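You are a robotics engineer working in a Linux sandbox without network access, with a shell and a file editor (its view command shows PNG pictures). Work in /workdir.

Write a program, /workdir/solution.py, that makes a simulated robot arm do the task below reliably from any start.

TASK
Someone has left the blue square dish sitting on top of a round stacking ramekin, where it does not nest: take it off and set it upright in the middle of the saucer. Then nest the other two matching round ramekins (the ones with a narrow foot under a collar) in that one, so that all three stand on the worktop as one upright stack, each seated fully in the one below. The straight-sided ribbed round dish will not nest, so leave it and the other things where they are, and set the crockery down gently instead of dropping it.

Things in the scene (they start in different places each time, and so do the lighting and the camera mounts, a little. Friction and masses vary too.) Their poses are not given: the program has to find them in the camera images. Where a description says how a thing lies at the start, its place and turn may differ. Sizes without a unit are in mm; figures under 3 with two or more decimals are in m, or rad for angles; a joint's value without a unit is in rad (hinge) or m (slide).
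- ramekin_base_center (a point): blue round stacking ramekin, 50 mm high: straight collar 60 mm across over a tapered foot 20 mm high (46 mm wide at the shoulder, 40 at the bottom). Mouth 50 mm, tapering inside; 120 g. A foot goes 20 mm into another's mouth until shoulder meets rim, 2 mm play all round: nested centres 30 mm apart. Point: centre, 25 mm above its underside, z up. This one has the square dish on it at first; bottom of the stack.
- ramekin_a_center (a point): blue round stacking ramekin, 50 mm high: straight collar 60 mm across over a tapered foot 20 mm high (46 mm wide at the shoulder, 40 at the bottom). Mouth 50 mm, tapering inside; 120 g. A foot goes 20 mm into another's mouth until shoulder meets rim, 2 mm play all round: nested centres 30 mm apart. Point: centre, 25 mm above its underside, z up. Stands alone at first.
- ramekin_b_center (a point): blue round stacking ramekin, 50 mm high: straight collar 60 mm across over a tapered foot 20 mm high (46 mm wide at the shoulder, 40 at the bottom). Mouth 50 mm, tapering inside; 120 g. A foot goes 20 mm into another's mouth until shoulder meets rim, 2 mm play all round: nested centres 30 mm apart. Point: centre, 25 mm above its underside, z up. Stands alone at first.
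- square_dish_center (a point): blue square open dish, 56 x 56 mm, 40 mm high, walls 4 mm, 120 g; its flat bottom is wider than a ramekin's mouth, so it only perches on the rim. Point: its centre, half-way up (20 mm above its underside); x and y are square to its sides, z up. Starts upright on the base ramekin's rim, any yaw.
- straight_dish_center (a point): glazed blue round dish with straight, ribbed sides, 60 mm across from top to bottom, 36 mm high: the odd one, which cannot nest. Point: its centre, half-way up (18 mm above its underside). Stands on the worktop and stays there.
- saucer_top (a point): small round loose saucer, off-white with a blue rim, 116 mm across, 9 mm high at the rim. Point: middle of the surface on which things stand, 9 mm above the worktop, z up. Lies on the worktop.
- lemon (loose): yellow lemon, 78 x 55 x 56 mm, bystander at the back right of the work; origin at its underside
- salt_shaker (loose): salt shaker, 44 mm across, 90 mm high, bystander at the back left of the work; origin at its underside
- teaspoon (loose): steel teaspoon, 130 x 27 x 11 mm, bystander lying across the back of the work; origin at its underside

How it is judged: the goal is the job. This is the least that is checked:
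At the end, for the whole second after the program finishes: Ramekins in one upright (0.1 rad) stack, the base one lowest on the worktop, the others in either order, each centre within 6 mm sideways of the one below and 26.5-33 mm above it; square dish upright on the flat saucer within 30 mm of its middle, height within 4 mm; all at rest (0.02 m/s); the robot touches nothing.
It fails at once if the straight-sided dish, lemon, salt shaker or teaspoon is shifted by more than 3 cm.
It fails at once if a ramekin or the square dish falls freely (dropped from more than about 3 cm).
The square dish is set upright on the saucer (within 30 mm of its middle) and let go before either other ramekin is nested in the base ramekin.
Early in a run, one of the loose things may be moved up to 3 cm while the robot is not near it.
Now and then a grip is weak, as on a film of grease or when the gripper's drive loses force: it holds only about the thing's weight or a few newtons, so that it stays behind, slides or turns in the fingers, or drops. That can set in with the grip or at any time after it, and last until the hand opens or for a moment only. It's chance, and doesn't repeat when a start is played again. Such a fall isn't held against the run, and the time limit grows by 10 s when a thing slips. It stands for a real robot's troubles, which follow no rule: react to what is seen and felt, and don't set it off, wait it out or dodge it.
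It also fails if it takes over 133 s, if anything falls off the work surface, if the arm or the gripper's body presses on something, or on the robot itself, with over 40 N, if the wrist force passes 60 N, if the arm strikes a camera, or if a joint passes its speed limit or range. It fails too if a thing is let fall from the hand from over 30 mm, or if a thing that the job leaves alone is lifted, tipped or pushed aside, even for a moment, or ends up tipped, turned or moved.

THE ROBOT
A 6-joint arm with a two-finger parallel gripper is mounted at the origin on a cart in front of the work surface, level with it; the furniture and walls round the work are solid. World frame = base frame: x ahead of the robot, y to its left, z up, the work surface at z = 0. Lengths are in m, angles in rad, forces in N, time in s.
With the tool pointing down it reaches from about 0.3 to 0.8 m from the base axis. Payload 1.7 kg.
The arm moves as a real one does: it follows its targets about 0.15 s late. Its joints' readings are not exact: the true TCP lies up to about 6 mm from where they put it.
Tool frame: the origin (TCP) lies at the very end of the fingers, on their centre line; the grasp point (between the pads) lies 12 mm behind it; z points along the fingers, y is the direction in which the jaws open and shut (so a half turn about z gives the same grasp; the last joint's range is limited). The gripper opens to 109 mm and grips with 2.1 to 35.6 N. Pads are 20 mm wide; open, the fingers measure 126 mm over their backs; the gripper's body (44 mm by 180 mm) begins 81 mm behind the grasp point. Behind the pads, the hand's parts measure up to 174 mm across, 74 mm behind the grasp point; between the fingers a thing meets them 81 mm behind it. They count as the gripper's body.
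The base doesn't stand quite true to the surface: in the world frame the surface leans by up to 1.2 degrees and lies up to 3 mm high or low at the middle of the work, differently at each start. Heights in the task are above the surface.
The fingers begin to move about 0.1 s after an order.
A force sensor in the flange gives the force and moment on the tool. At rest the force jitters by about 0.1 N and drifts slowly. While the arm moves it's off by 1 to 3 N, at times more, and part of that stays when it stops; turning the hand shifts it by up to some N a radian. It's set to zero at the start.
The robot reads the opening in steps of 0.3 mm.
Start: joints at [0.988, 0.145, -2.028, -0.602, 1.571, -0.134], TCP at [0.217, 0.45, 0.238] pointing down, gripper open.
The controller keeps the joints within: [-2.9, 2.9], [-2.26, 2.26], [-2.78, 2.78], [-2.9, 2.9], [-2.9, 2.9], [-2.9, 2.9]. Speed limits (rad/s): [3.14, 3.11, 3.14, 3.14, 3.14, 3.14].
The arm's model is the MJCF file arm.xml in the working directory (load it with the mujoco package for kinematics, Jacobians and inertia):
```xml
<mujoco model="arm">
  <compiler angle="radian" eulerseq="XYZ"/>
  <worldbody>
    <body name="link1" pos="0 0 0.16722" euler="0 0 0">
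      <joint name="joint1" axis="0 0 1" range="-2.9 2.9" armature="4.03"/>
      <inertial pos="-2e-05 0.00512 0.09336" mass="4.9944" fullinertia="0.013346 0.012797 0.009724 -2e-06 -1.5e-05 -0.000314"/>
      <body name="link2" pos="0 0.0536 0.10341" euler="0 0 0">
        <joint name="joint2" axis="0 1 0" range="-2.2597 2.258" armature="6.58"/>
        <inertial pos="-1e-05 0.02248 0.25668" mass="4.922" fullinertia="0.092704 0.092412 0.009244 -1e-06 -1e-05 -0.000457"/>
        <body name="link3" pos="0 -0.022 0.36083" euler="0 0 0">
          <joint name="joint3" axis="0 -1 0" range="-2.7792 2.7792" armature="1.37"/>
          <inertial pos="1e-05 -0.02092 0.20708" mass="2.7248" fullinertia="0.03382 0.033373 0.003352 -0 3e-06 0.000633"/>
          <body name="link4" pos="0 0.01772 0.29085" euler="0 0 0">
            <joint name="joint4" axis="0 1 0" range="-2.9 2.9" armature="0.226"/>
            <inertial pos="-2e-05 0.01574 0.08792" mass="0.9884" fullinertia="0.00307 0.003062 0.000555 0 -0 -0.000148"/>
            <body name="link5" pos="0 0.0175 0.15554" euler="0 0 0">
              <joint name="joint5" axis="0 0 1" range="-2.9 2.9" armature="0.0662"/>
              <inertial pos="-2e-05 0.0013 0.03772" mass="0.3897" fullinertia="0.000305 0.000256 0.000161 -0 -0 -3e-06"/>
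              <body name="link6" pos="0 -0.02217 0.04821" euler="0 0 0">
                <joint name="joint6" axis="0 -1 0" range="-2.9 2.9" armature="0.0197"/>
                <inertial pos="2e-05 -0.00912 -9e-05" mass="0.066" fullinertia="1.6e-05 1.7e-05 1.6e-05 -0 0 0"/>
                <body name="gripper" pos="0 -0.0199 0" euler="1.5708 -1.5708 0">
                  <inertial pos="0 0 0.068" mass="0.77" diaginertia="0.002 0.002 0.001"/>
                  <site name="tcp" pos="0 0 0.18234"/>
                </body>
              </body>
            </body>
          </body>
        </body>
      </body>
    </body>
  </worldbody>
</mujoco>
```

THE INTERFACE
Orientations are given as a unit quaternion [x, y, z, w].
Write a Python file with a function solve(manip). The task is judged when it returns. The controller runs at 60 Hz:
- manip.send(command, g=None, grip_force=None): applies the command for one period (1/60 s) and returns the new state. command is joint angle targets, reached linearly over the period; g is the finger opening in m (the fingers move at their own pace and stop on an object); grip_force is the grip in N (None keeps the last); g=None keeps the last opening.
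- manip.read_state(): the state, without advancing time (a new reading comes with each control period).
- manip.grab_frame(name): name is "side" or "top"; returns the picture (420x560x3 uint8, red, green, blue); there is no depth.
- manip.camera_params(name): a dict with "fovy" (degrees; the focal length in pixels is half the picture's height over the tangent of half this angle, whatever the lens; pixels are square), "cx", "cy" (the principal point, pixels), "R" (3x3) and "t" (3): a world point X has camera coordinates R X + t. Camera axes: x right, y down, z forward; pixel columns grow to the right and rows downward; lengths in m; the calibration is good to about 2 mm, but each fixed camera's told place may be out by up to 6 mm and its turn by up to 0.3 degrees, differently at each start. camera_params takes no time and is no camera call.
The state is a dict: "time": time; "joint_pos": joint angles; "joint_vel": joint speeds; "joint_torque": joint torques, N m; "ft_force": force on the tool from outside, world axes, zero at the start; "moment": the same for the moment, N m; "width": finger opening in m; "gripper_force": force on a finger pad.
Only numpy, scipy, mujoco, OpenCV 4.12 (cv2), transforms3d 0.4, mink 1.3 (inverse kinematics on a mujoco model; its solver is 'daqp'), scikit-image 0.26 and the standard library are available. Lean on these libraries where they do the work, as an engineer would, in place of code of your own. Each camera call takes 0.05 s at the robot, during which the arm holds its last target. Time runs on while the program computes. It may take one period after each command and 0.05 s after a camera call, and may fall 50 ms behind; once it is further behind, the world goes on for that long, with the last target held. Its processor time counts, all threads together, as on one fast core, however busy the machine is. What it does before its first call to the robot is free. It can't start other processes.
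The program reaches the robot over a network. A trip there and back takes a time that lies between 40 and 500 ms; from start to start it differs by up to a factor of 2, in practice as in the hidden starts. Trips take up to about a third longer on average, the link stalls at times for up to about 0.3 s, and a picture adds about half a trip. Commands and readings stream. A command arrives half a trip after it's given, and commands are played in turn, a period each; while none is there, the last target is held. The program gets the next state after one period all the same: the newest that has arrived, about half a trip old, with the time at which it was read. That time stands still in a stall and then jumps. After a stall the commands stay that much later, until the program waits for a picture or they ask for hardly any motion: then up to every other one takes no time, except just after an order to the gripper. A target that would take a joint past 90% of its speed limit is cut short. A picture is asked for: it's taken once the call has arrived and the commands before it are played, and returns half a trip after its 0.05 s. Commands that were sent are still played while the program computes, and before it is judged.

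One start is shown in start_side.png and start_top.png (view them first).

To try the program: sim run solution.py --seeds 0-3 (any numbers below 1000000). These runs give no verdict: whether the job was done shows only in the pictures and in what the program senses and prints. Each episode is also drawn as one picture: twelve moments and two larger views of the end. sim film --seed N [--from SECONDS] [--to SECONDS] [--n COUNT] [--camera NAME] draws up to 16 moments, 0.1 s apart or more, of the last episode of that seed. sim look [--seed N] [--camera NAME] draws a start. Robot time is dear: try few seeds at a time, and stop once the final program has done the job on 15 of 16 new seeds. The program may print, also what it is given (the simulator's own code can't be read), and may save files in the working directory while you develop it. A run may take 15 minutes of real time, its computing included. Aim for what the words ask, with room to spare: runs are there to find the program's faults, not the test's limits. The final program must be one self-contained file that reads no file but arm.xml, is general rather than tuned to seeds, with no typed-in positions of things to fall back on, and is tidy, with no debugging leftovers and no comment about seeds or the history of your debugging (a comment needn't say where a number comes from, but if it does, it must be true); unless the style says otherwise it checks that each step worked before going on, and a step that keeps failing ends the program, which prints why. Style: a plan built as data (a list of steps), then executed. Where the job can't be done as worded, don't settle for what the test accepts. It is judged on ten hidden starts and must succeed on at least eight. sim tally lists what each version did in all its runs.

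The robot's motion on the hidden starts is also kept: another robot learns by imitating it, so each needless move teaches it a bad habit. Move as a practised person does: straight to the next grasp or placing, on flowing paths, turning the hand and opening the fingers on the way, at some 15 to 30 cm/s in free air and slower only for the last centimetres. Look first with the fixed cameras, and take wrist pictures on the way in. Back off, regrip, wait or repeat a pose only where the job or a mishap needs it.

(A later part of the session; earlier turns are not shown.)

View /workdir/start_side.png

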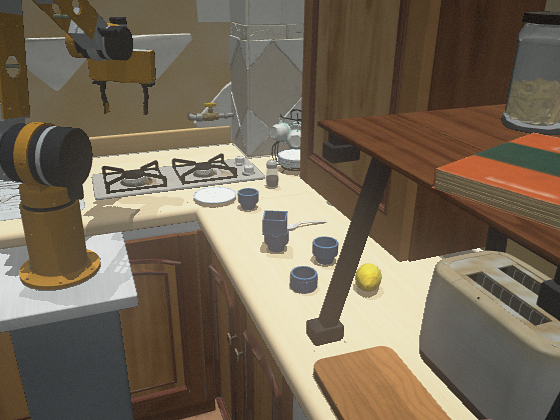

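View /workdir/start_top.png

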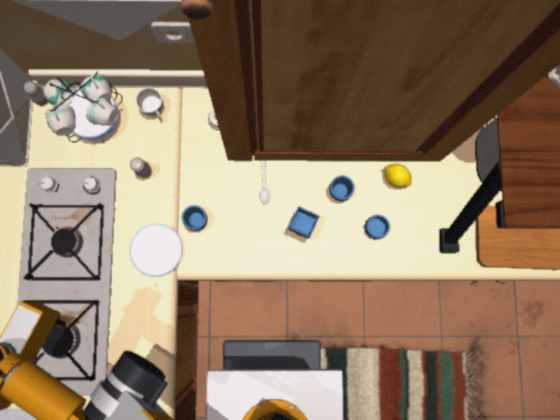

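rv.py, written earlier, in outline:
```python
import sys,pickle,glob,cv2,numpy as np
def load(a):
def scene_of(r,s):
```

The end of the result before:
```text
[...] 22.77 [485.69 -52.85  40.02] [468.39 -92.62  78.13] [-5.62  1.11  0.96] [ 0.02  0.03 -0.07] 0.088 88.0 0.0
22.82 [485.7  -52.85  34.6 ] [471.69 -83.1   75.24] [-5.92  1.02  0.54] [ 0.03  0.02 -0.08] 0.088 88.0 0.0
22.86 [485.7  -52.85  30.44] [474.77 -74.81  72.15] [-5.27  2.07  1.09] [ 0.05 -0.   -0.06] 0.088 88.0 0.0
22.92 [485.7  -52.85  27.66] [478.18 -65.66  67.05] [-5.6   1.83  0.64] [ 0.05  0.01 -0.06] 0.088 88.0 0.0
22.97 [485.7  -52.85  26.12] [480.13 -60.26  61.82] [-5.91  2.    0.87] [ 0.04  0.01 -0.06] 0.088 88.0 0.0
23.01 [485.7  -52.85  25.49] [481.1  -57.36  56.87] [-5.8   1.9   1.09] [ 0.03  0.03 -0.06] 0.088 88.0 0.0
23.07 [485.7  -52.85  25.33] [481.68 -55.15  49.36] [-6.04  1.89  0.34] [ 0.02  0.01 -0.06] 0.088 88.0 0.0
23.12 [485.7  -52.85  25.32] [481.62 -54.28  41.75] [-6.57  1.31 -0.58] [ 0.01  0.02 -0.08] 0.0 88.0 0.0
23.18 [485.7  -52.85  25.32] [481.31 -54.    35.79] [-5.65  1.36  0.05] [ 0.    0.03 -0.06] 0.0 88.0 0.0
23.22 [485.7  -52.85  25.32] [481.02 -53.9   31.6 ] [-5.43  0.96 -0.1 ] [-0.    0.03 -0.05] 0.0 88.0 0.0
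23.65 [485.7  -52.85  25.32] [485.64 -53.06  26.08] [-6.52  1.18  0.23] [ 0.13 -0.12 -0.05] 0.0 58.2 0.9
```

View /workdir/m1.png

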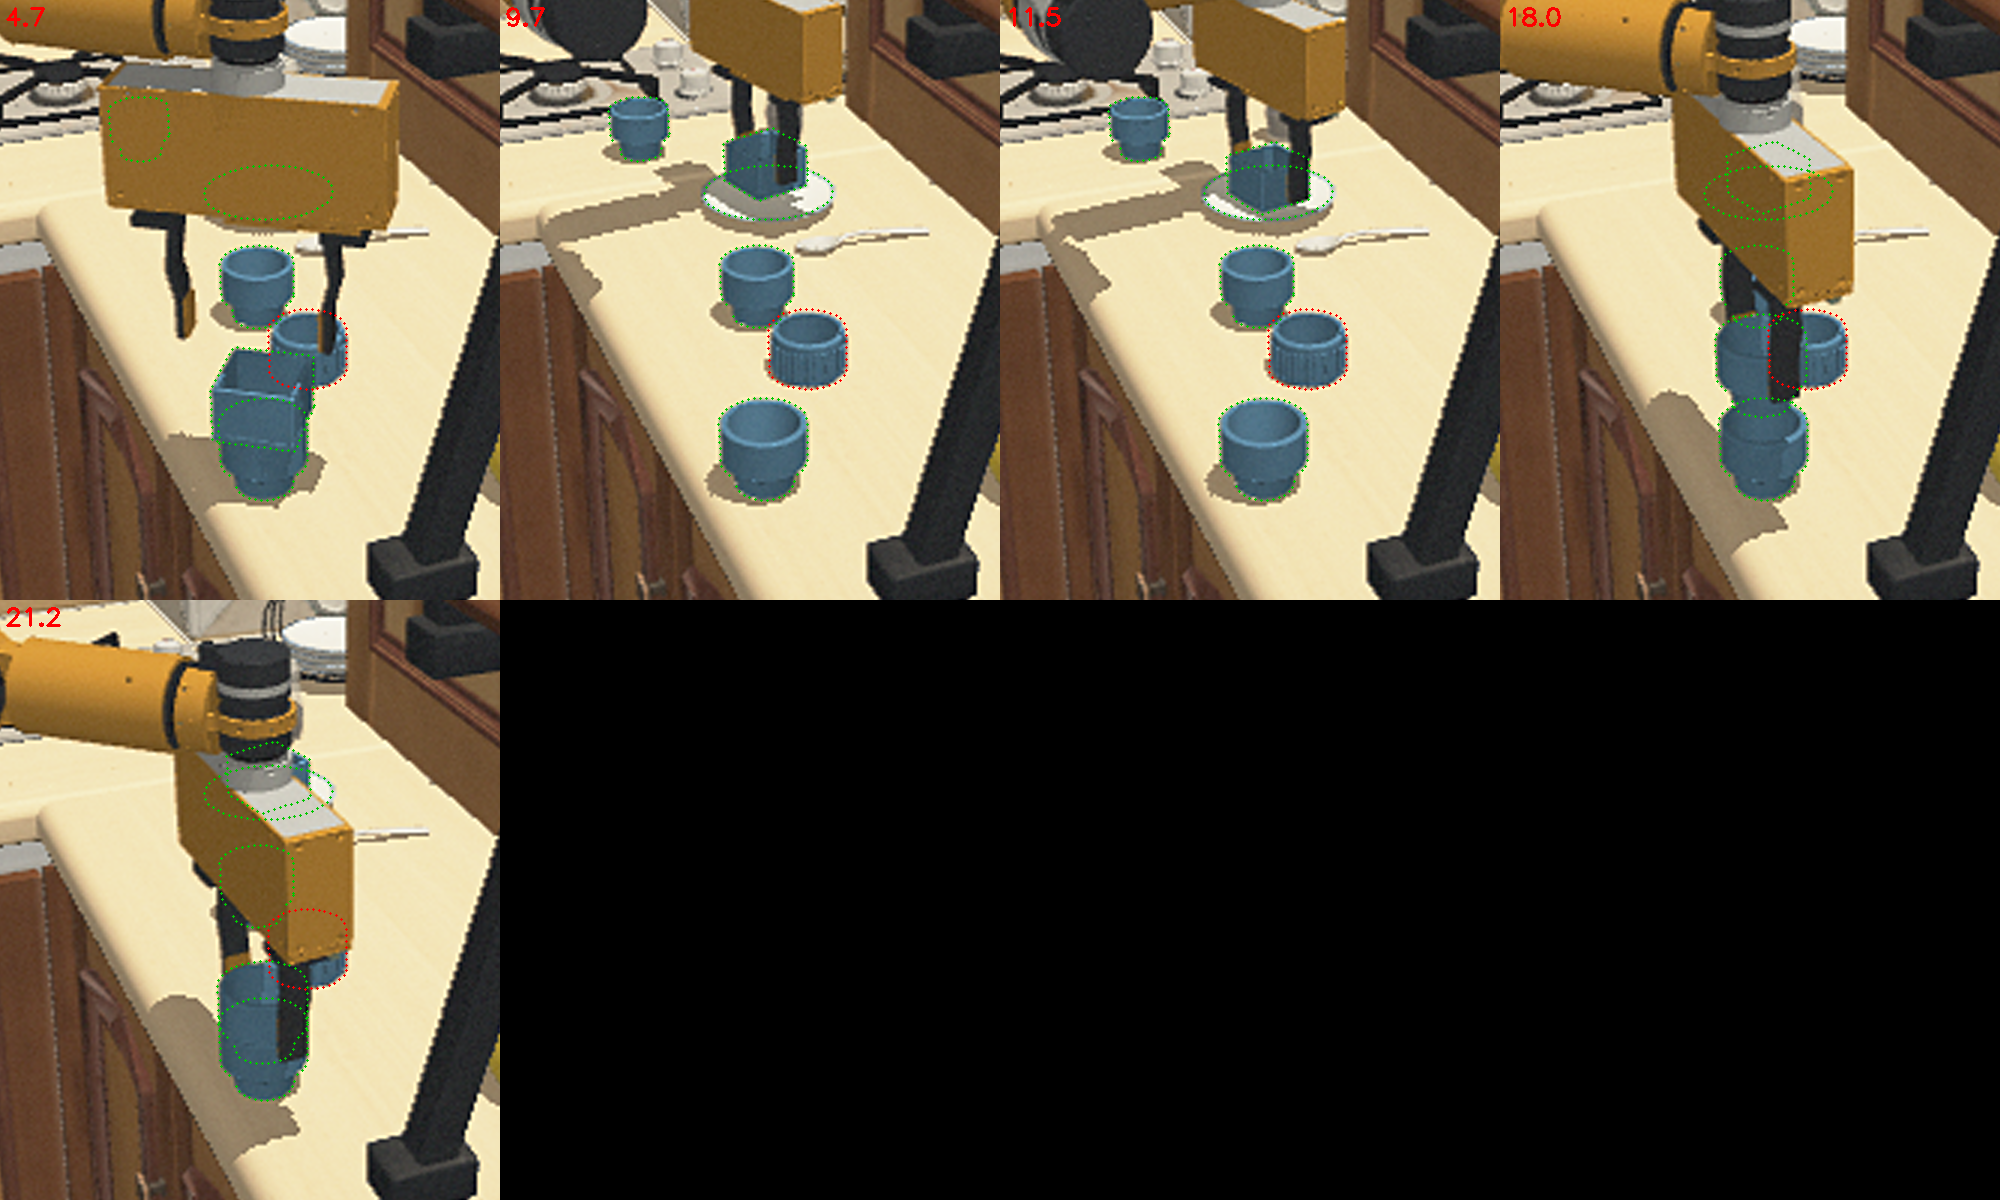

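```bash
cd /workdir; python - <<'E'
from rv import *
r=load('-1');T=[]
for i,a,b in r['ev']:
    n,im,st=r['frames'][i]
    if 9<st['time']<10:
        sc=scene_of(r,a);p=Picture(im);s=sc.sight(n,p,['saucer'],16);print(n,s)
        u,v=np.int32(sc.hulls(n,['saucer'])[0].mean(0))
        T.append(np.hstack([im[v-45:v+45,u-60:u+60,::-1],cv2.cvtColor(np.uint8(p.rims()*12)[v-45:v+45,u-60:u+60],8)]))
cv2.imwrite('m1.png',cv2.resize(np.vstack(T),None,fx=5,fy=5,interpolation=cv2.INTER_CUBIC))
E
python rv.py -1 log 5.5 11.6 4
```

View /workdir/m1.png

```text
top Sighting(shift=array([-1.49,  1.2 ]), cov=array([[ 1.2 , -1.15],
       [-1.15,  1.69]]), angle=0.0, angle_sd=inf, share=np.float64(0.125))
side Sighting(shift=array([-0.18,  0.17]), cov=array([[0.14, 0.05],
       [0.05, 0.4 ]]), angle=0.0, angle_sd=inf, share=np.float64(0.5416666666666666))
5.57 [ 407.04 -281.13   67.63] [ 407.5  -281.19   92.93] [0.31 0.09 0.91] [-0.01  0.01 -0.01] 0.088 88.0 0.0
5.62 [ 407.04 -281.13   67.5 ] [ 408.12 -282.12   87.79] [-0.91  0.07  0.25] [-0.02 -0.01  0.01] 0.088 88.0 0.0
5.69 [ 407.04 -281.13   67.49] [ 408.58 -282.76   80.07] [-0.61 -0.54 -0.  ] [-0.02 -0.02  0.  ] 0.0 88.0 0.0
5.76 [ 407.04 -281.13   67.49] [ 408.25 -282.5    73.95] [-0.62 -0.16 -0.19] [-0.01 -0.   -0.01] 0.0 88.0 0.0
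6.21 [ 407.04 -281.13   67.49] [ 407.2  -281.53   67.76] [ 0.54 -1.14  0.67] [-0.24 -0.29  0.02] 0.0 55.9 15.1
6.28 [ 407.04 -281.13   67.54] [ 407.17 -281.52   67.76] [-0.53 -0.4   0.4 ] [-0.04 -0.04  0.01] 0.0 55.9 14.9
6.34 [ 407.04 -281.13   68.17] [ 407.16 -281.5    67.76] [-0.73 -0.25  0.3 ] [-0.05 -0.05 -0.  ] 0.0 55.9 14.9
6.39 [ 407.08 -281.04   70.48] [ 407.14 -281.49   67.76] [-0.65 -0.44  0.53] [-0.05 -0.07  0.01] 0.0 55.9 14.9
6.47 [ 407.45 -280.05   74.9 ] [ 407.13 -281.48   67.75] [-0.33 -0.4   0.71] [-0.06 -0.06 -0.01] 0.0 55.9 14.9
6.54 [ 408.73 -276.66   80.48] [ 407.12 -281.47   67.75] [-0.68 -0.46  0.71] [-0.06 -0.06  0.01] 0.0 55.9 14.9
6.61 [ 411.39 -269.66   85.51] [ 407.11 -281.47   67.75] [-0.46 -0.44  0.85] [-0.06 -0.05  0.01] 0.0 55.9 14.9
6.66 [ 415.47 -258.87   88.64] [ 407.11 -281.47   67.75] [-0.6  -0.51  0.77] [-0.07 -0.06 -0.01] 0.0 55.9 14.9
6.73 [ 420.6  -245.33   89.78] [ 407.01 -281.37   68.45] [-0.74 -0.71 -1.35] [-0.03 -0.01 -0.01] 0.0 55.9 14.9
6.80 [ 426.2  -230.57   89.94] [ 406.24 -280.54   70.69] [-0.91 -0.35 -3.15] [-0.04  0.03 -0.01] 0.0 55.9 14.9
6.88 [ 431.88 -215.61   89.93] [ 407.29 -278.34   76.72] [-0.63 -1.03 -1.93] [-0.07  0.06 -0.01] 0.0 55.9 14.9
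6.93 [ 437.56 -200.66   89.89] [ 409.6  -274.35   82.21] [-1.75 -1.08 -1.53] [-0.08  0.03 -0.02] 0.0 55.9 14.9
7.01 [ 443.24 -185.7    89.82] [ 413.97 -265.28   87.85] [-1.6  -1.62 -1.32] [-0.08  0.03 -0.  ] 0.0 55.9 14.9
7.08 [ 448.91 -170.74   89.7 ] [ 418.75 -253.7    90.52] [-1.24 -0.91 -0.38] [-0.06  0.03 -0.  ] 0.0 55.9 14.9
7.13 [ 454.59 -155.78   89.56] [ 423.16 -241.58   91.13] [-1.5  -0.11 -0.45] [-0.05  0.02 -0.  ] 0.0 55.9 14.9
7.21 [ 460.27 -140.82   89.41] [ 428.72 -224.6    90.48] [-1.67 -0.96 -1.94] [0.   0.01 0.  ] 0.0 55.9 14.9
7.27 [ 465.95 -125.86   89.26] [ 433.1  -211.15   89.75] [-1.13 -1.74 -1.72] [-0.    0.01 -0.01] 0.0 55.9 14.9
7.34 [ 471.62 -110.9    89.1 ] [ 438.93 -193.98   89.  ] [-1.94 -1.06 -1.49] [-0.02  0.    0.01] 0.0 55.9 14.9
7.41 [477.3  -95.95  88.95] [ 444.38 -178.92   88.64] [-1.87 -1.61 -1.32] [-0.01  0.03  0.01] 0.0 55.9 14.9
7.47 [482.98 -80.99  88.79] [ 449.47 -165.95   88.76] [-0.74 -1.65 -0.47] [-0.02 -0.01 -0.01] 0.0 55.9 14.9
7.54 [488.66 -66.03  88.64] [ 455.4  -148.96   88.77] [-2.13 -1.13 -1.32] [-0.03  0.01  0.01] 0.0 55.9 14.9
7.60 [494.33 -51.07  88.48] [ 459.58 -135.58   88.78] [-2.03 -0.83 -2.11] [-0.    0.04 -0.01] 0.0 55.9 14.9
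7.67 [500.01 -36.11  88.33] [ 465.22 -120.7    89.63] [-2.18 -2.17 -1.59] [ 0.    0.03 -0.  ] 0.0 55.9 14.9
7.74 [505.69 -21.16  88.16] [ 472.78 -104.43   91.09] [-2.07 -1.89  0.22] [-0.02 -0.02 -0.01] 0.0 55.9 14.9
7.81 [511.36  -6.22  87.81] [478.79 -89.65  91.33] [-2.41 -0.67 -0.61] [-0.01  0.02  0.  ] 0.0 55.9 14.9
7.88 [516.99   8.62  86.86] [484.37 -74.71  91.07] [-2.18 -0.75 -1.71] [-0.02  0.02 -0.01] 0.0 55.9 14.9
7.93 [522.57  23.33  84.91] [489.3  -61.66  90.87] [-2.18 -1.64 -0.9 ] [-0.01  0.01  0.  ] 0.0 55.9 14.9
8.01 [528.09  37.87  81.82] [495.69 -44.9   90.68] [-2.99 -0.56 -0.99] [-0.01  0.02 -0.01] 0.0 55.9 14.9
8.06 [533.57  52.29  77.83] [499.97 -33.72  90.57] [-3.23  0.34 -1.46] [-0.01  0.03  0.  ] 0.0 55.9 14.9
8.13 [539.02  66.65  73.38] [506.42 -16.98  90.35] [-2.17 -0.84 -1.41] [-0.01  0.01  0.  ] 0.0 55.9 14.9
8.20 [544.46  80.99  68.82] [512.21  -2.16  89.87] [-2.66 -0.02 -1.96] [-0.    0.03 -0.01] 0.0 55.9 14.9
8.28 [549.9   95.33  64.27] [518.73  14.4   88.51] [-3.31 -1.11 -0.98] [-0.02  0.02  0.01] 0.0 55.9 14.9
8.33 [555.3  109.55  59.68] [523.71  27.17  86.56] [-3.23 -1.29 -1.11] [-0.01  0.02 -0.  ] 0.0 55.9 14.9
8.41 [560.34 122.81  54.84] [529.95  43.46  82.82] [-2.34 -1.2  -0.84] [ 0.    0.02 -0.02] 0.0 55.9 14.9
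8.46 [564.46 133.65  49.84] [534.01  54.24  79.72] [-3.02 -1.05 -1.44] [-0.02  0.01 -0.03] 0.0 55.9 14.9
8.53 [567.25 140.96  45.24] [540.04  70.36  74.61] [-3.83 -1.01 -1.41] [-0.    0.01 -0.01] 0.0 55.9 14.9
8.61 [568.66 144.68  41.76] [546.1   86.44  69.39] [-3.39 -0.22 -2.  ] [ 0.01  0.01 -0.  ] 0.0 55.9 14.9
8.66 [569.12 145.89  39.76] [550.18  97.11  65.94] [-3.96 -0.76 -1.87] [-0.    0.03 -0.03] 0.0 55.9 14.9
8.72 [569.18 146.03  39.04] [555.48 110.89  61.3 ] [-3.16 -0.8  -1.76] [ 0.02  0.03 -0.02] 0.0 55.9 14.9
8.80 [569.18 146.03  38.95] [560.69 124.69  55.87] [-3.22 -0.85 -1.49] [ 0.05 -0.01 -0.  ] 0.0 55.9 14.9
8.88 [569.18 146.03  38.95] [564.33 135.12  50.33] [-3.39 -0.54 -1.27] [ 0.07 -0.02 -0.03] 0.0 55.9 14.9
8.93 [569.18 146.03  38.95] [565.59 139.72  46.79] [-3.93 -0.11 -1.86] [ 0.06  0.01 -0.02] 0.0 55.9 14.9
9.77 [569.18 146.03  38.95] [569.08 145.99  38.93] [-3.63 -0.77 -1.02] [-0.01  0.03 -0.02] 0.0 55.9 14.9
9.83 [569.18 146.03  38.95] [569.1  146.01  38.93] [-3.73 -0.72 -1.14] [-0.    0.02 -0.01] 0.0 55.9 14.9
9.90 [569.18 146.04  38.94] [569.12 146.02  38.93] [-3.86 -0.85 -1.1 ] [-0.01  0.03 -0.02] 0.0 55.9 14.9
9.95 [569.24 146.08  38.78] [569.13 146.02  38.93] [-3.99 -0.74 -1.19] [-0.01  0.02 -0.01] 0.0 55.9 14.9
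10.02 [569.47 146.25  38.18] [569.15 146.02  38.93] [-3.88 -0.62 -1.32] [ 0.    0.02 -0.03] 0.0 55.9 14.9
10.10 [569.96 146.6   36.86] [569.15 146.03  38.94] [-4.02 -0.67 -1.34] [-0.    0.01 -0.02] 0.0 55.9 14.9
10.16 [570.65 147.09  34.74] [569.16 146.03  38.94] [-3.8  -0.95 -1.2 ] [-0.02  0.01 -0.02] 0.0 55.9 14.9
10.22 [571.36 147.6   32.1 ] [569.18 146.04  38.94] [-3.86 -0.81 -1.21] [-0.    0.02 -0.01] 0.0 55.9 14.9
10.28 [571.89 147.98  29.41] [569.25 146.07  38.88] [-3.73 -0.89 -1.24] [-0.03  0.02 -0.02] 0.0 55.9 14.9
10.37 [572.15 148.17  27.04] [569.59 146.24  38.47] [-3.88 -0.92 -1.04] [-0.02  0.02 -0.01] 0.0 55.9 14.9
10.42 [572.23 148.22  25.17] [569.96 146.45  37.81] [-3.8  -0.68 -1.1 ] [-0.01  0.03 -0.02] 0.0 55.9 14.9
10.50 [572.24 148.23  23.85] [570.71 146.97  35.73] [-3.42 -0.61 -0.93] [-0.01  0.01 -0.01] 0.0 55.9 14.9
10.56 [572.24 148.23  23.04] [571.15 147.35  33.63] [-3.69 -0.92 -1.47] [-0.02  0.02 -0.03] 0.0 55.9 14.9
10.62 [572.24 148.23  22.64] [571.56 147.75  30.9 ] [-3.07 -0.95 -1.68] [-0.01  0.01 -0.01] 0.0 55.9 14.9
10.69 [572.24 148.23  22.52] [571.76 148.01  28.16] [-3.65 -1.   -1.29] [-0.    0.02 -0.01] 0.0 55.9 14.9
10.76 [572.24 148.23  22.51] [571.81 148.13  25.83] [-3.81 -0.66 -1.55] [-0.01  0.02 -0.01] 0.0 55.9 14.9
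10.83 [572.24 148.23  22.51] [571.86 148.16  24.03] [-4.96 -0.68  1.86] [-0.13  0.16 -0.02] 0.0 55.9 14.9
10.88 [572.24 148.23  22.51] [572.62 148.28  24.  ] [-3.83 -0.86  2.4 ] [-0.09  0.09 -0.04] 0.088 55.9 14.9
10.96 [572.24 148.23  22.51] [573.14 148.35  23.95] [-4.78 -0.44  4.73] [-0.15  0.21 -0.04] 0.088 55.9 14.9
11.03 [572.24 148.23  22.51] [573.29 148.37  23.93] [-5.09 -0.55  5.72] [-0.17  0.27 -0.04] 0.088 55.9 14.9
11.09 [572.24 148.23  22.51] [573.33 148.38  23.93] [-5.22 -0.79  5.63] [-0.17  0.27 -0.06] 0.088 55.9 14.9
11.54 [572.24 148.23  22.51] [572.87 148.33  22.9 ] [-3.56 -0.65  0.18] [ 0.    0.   -0.01] 0.088 87.8 0.0
```

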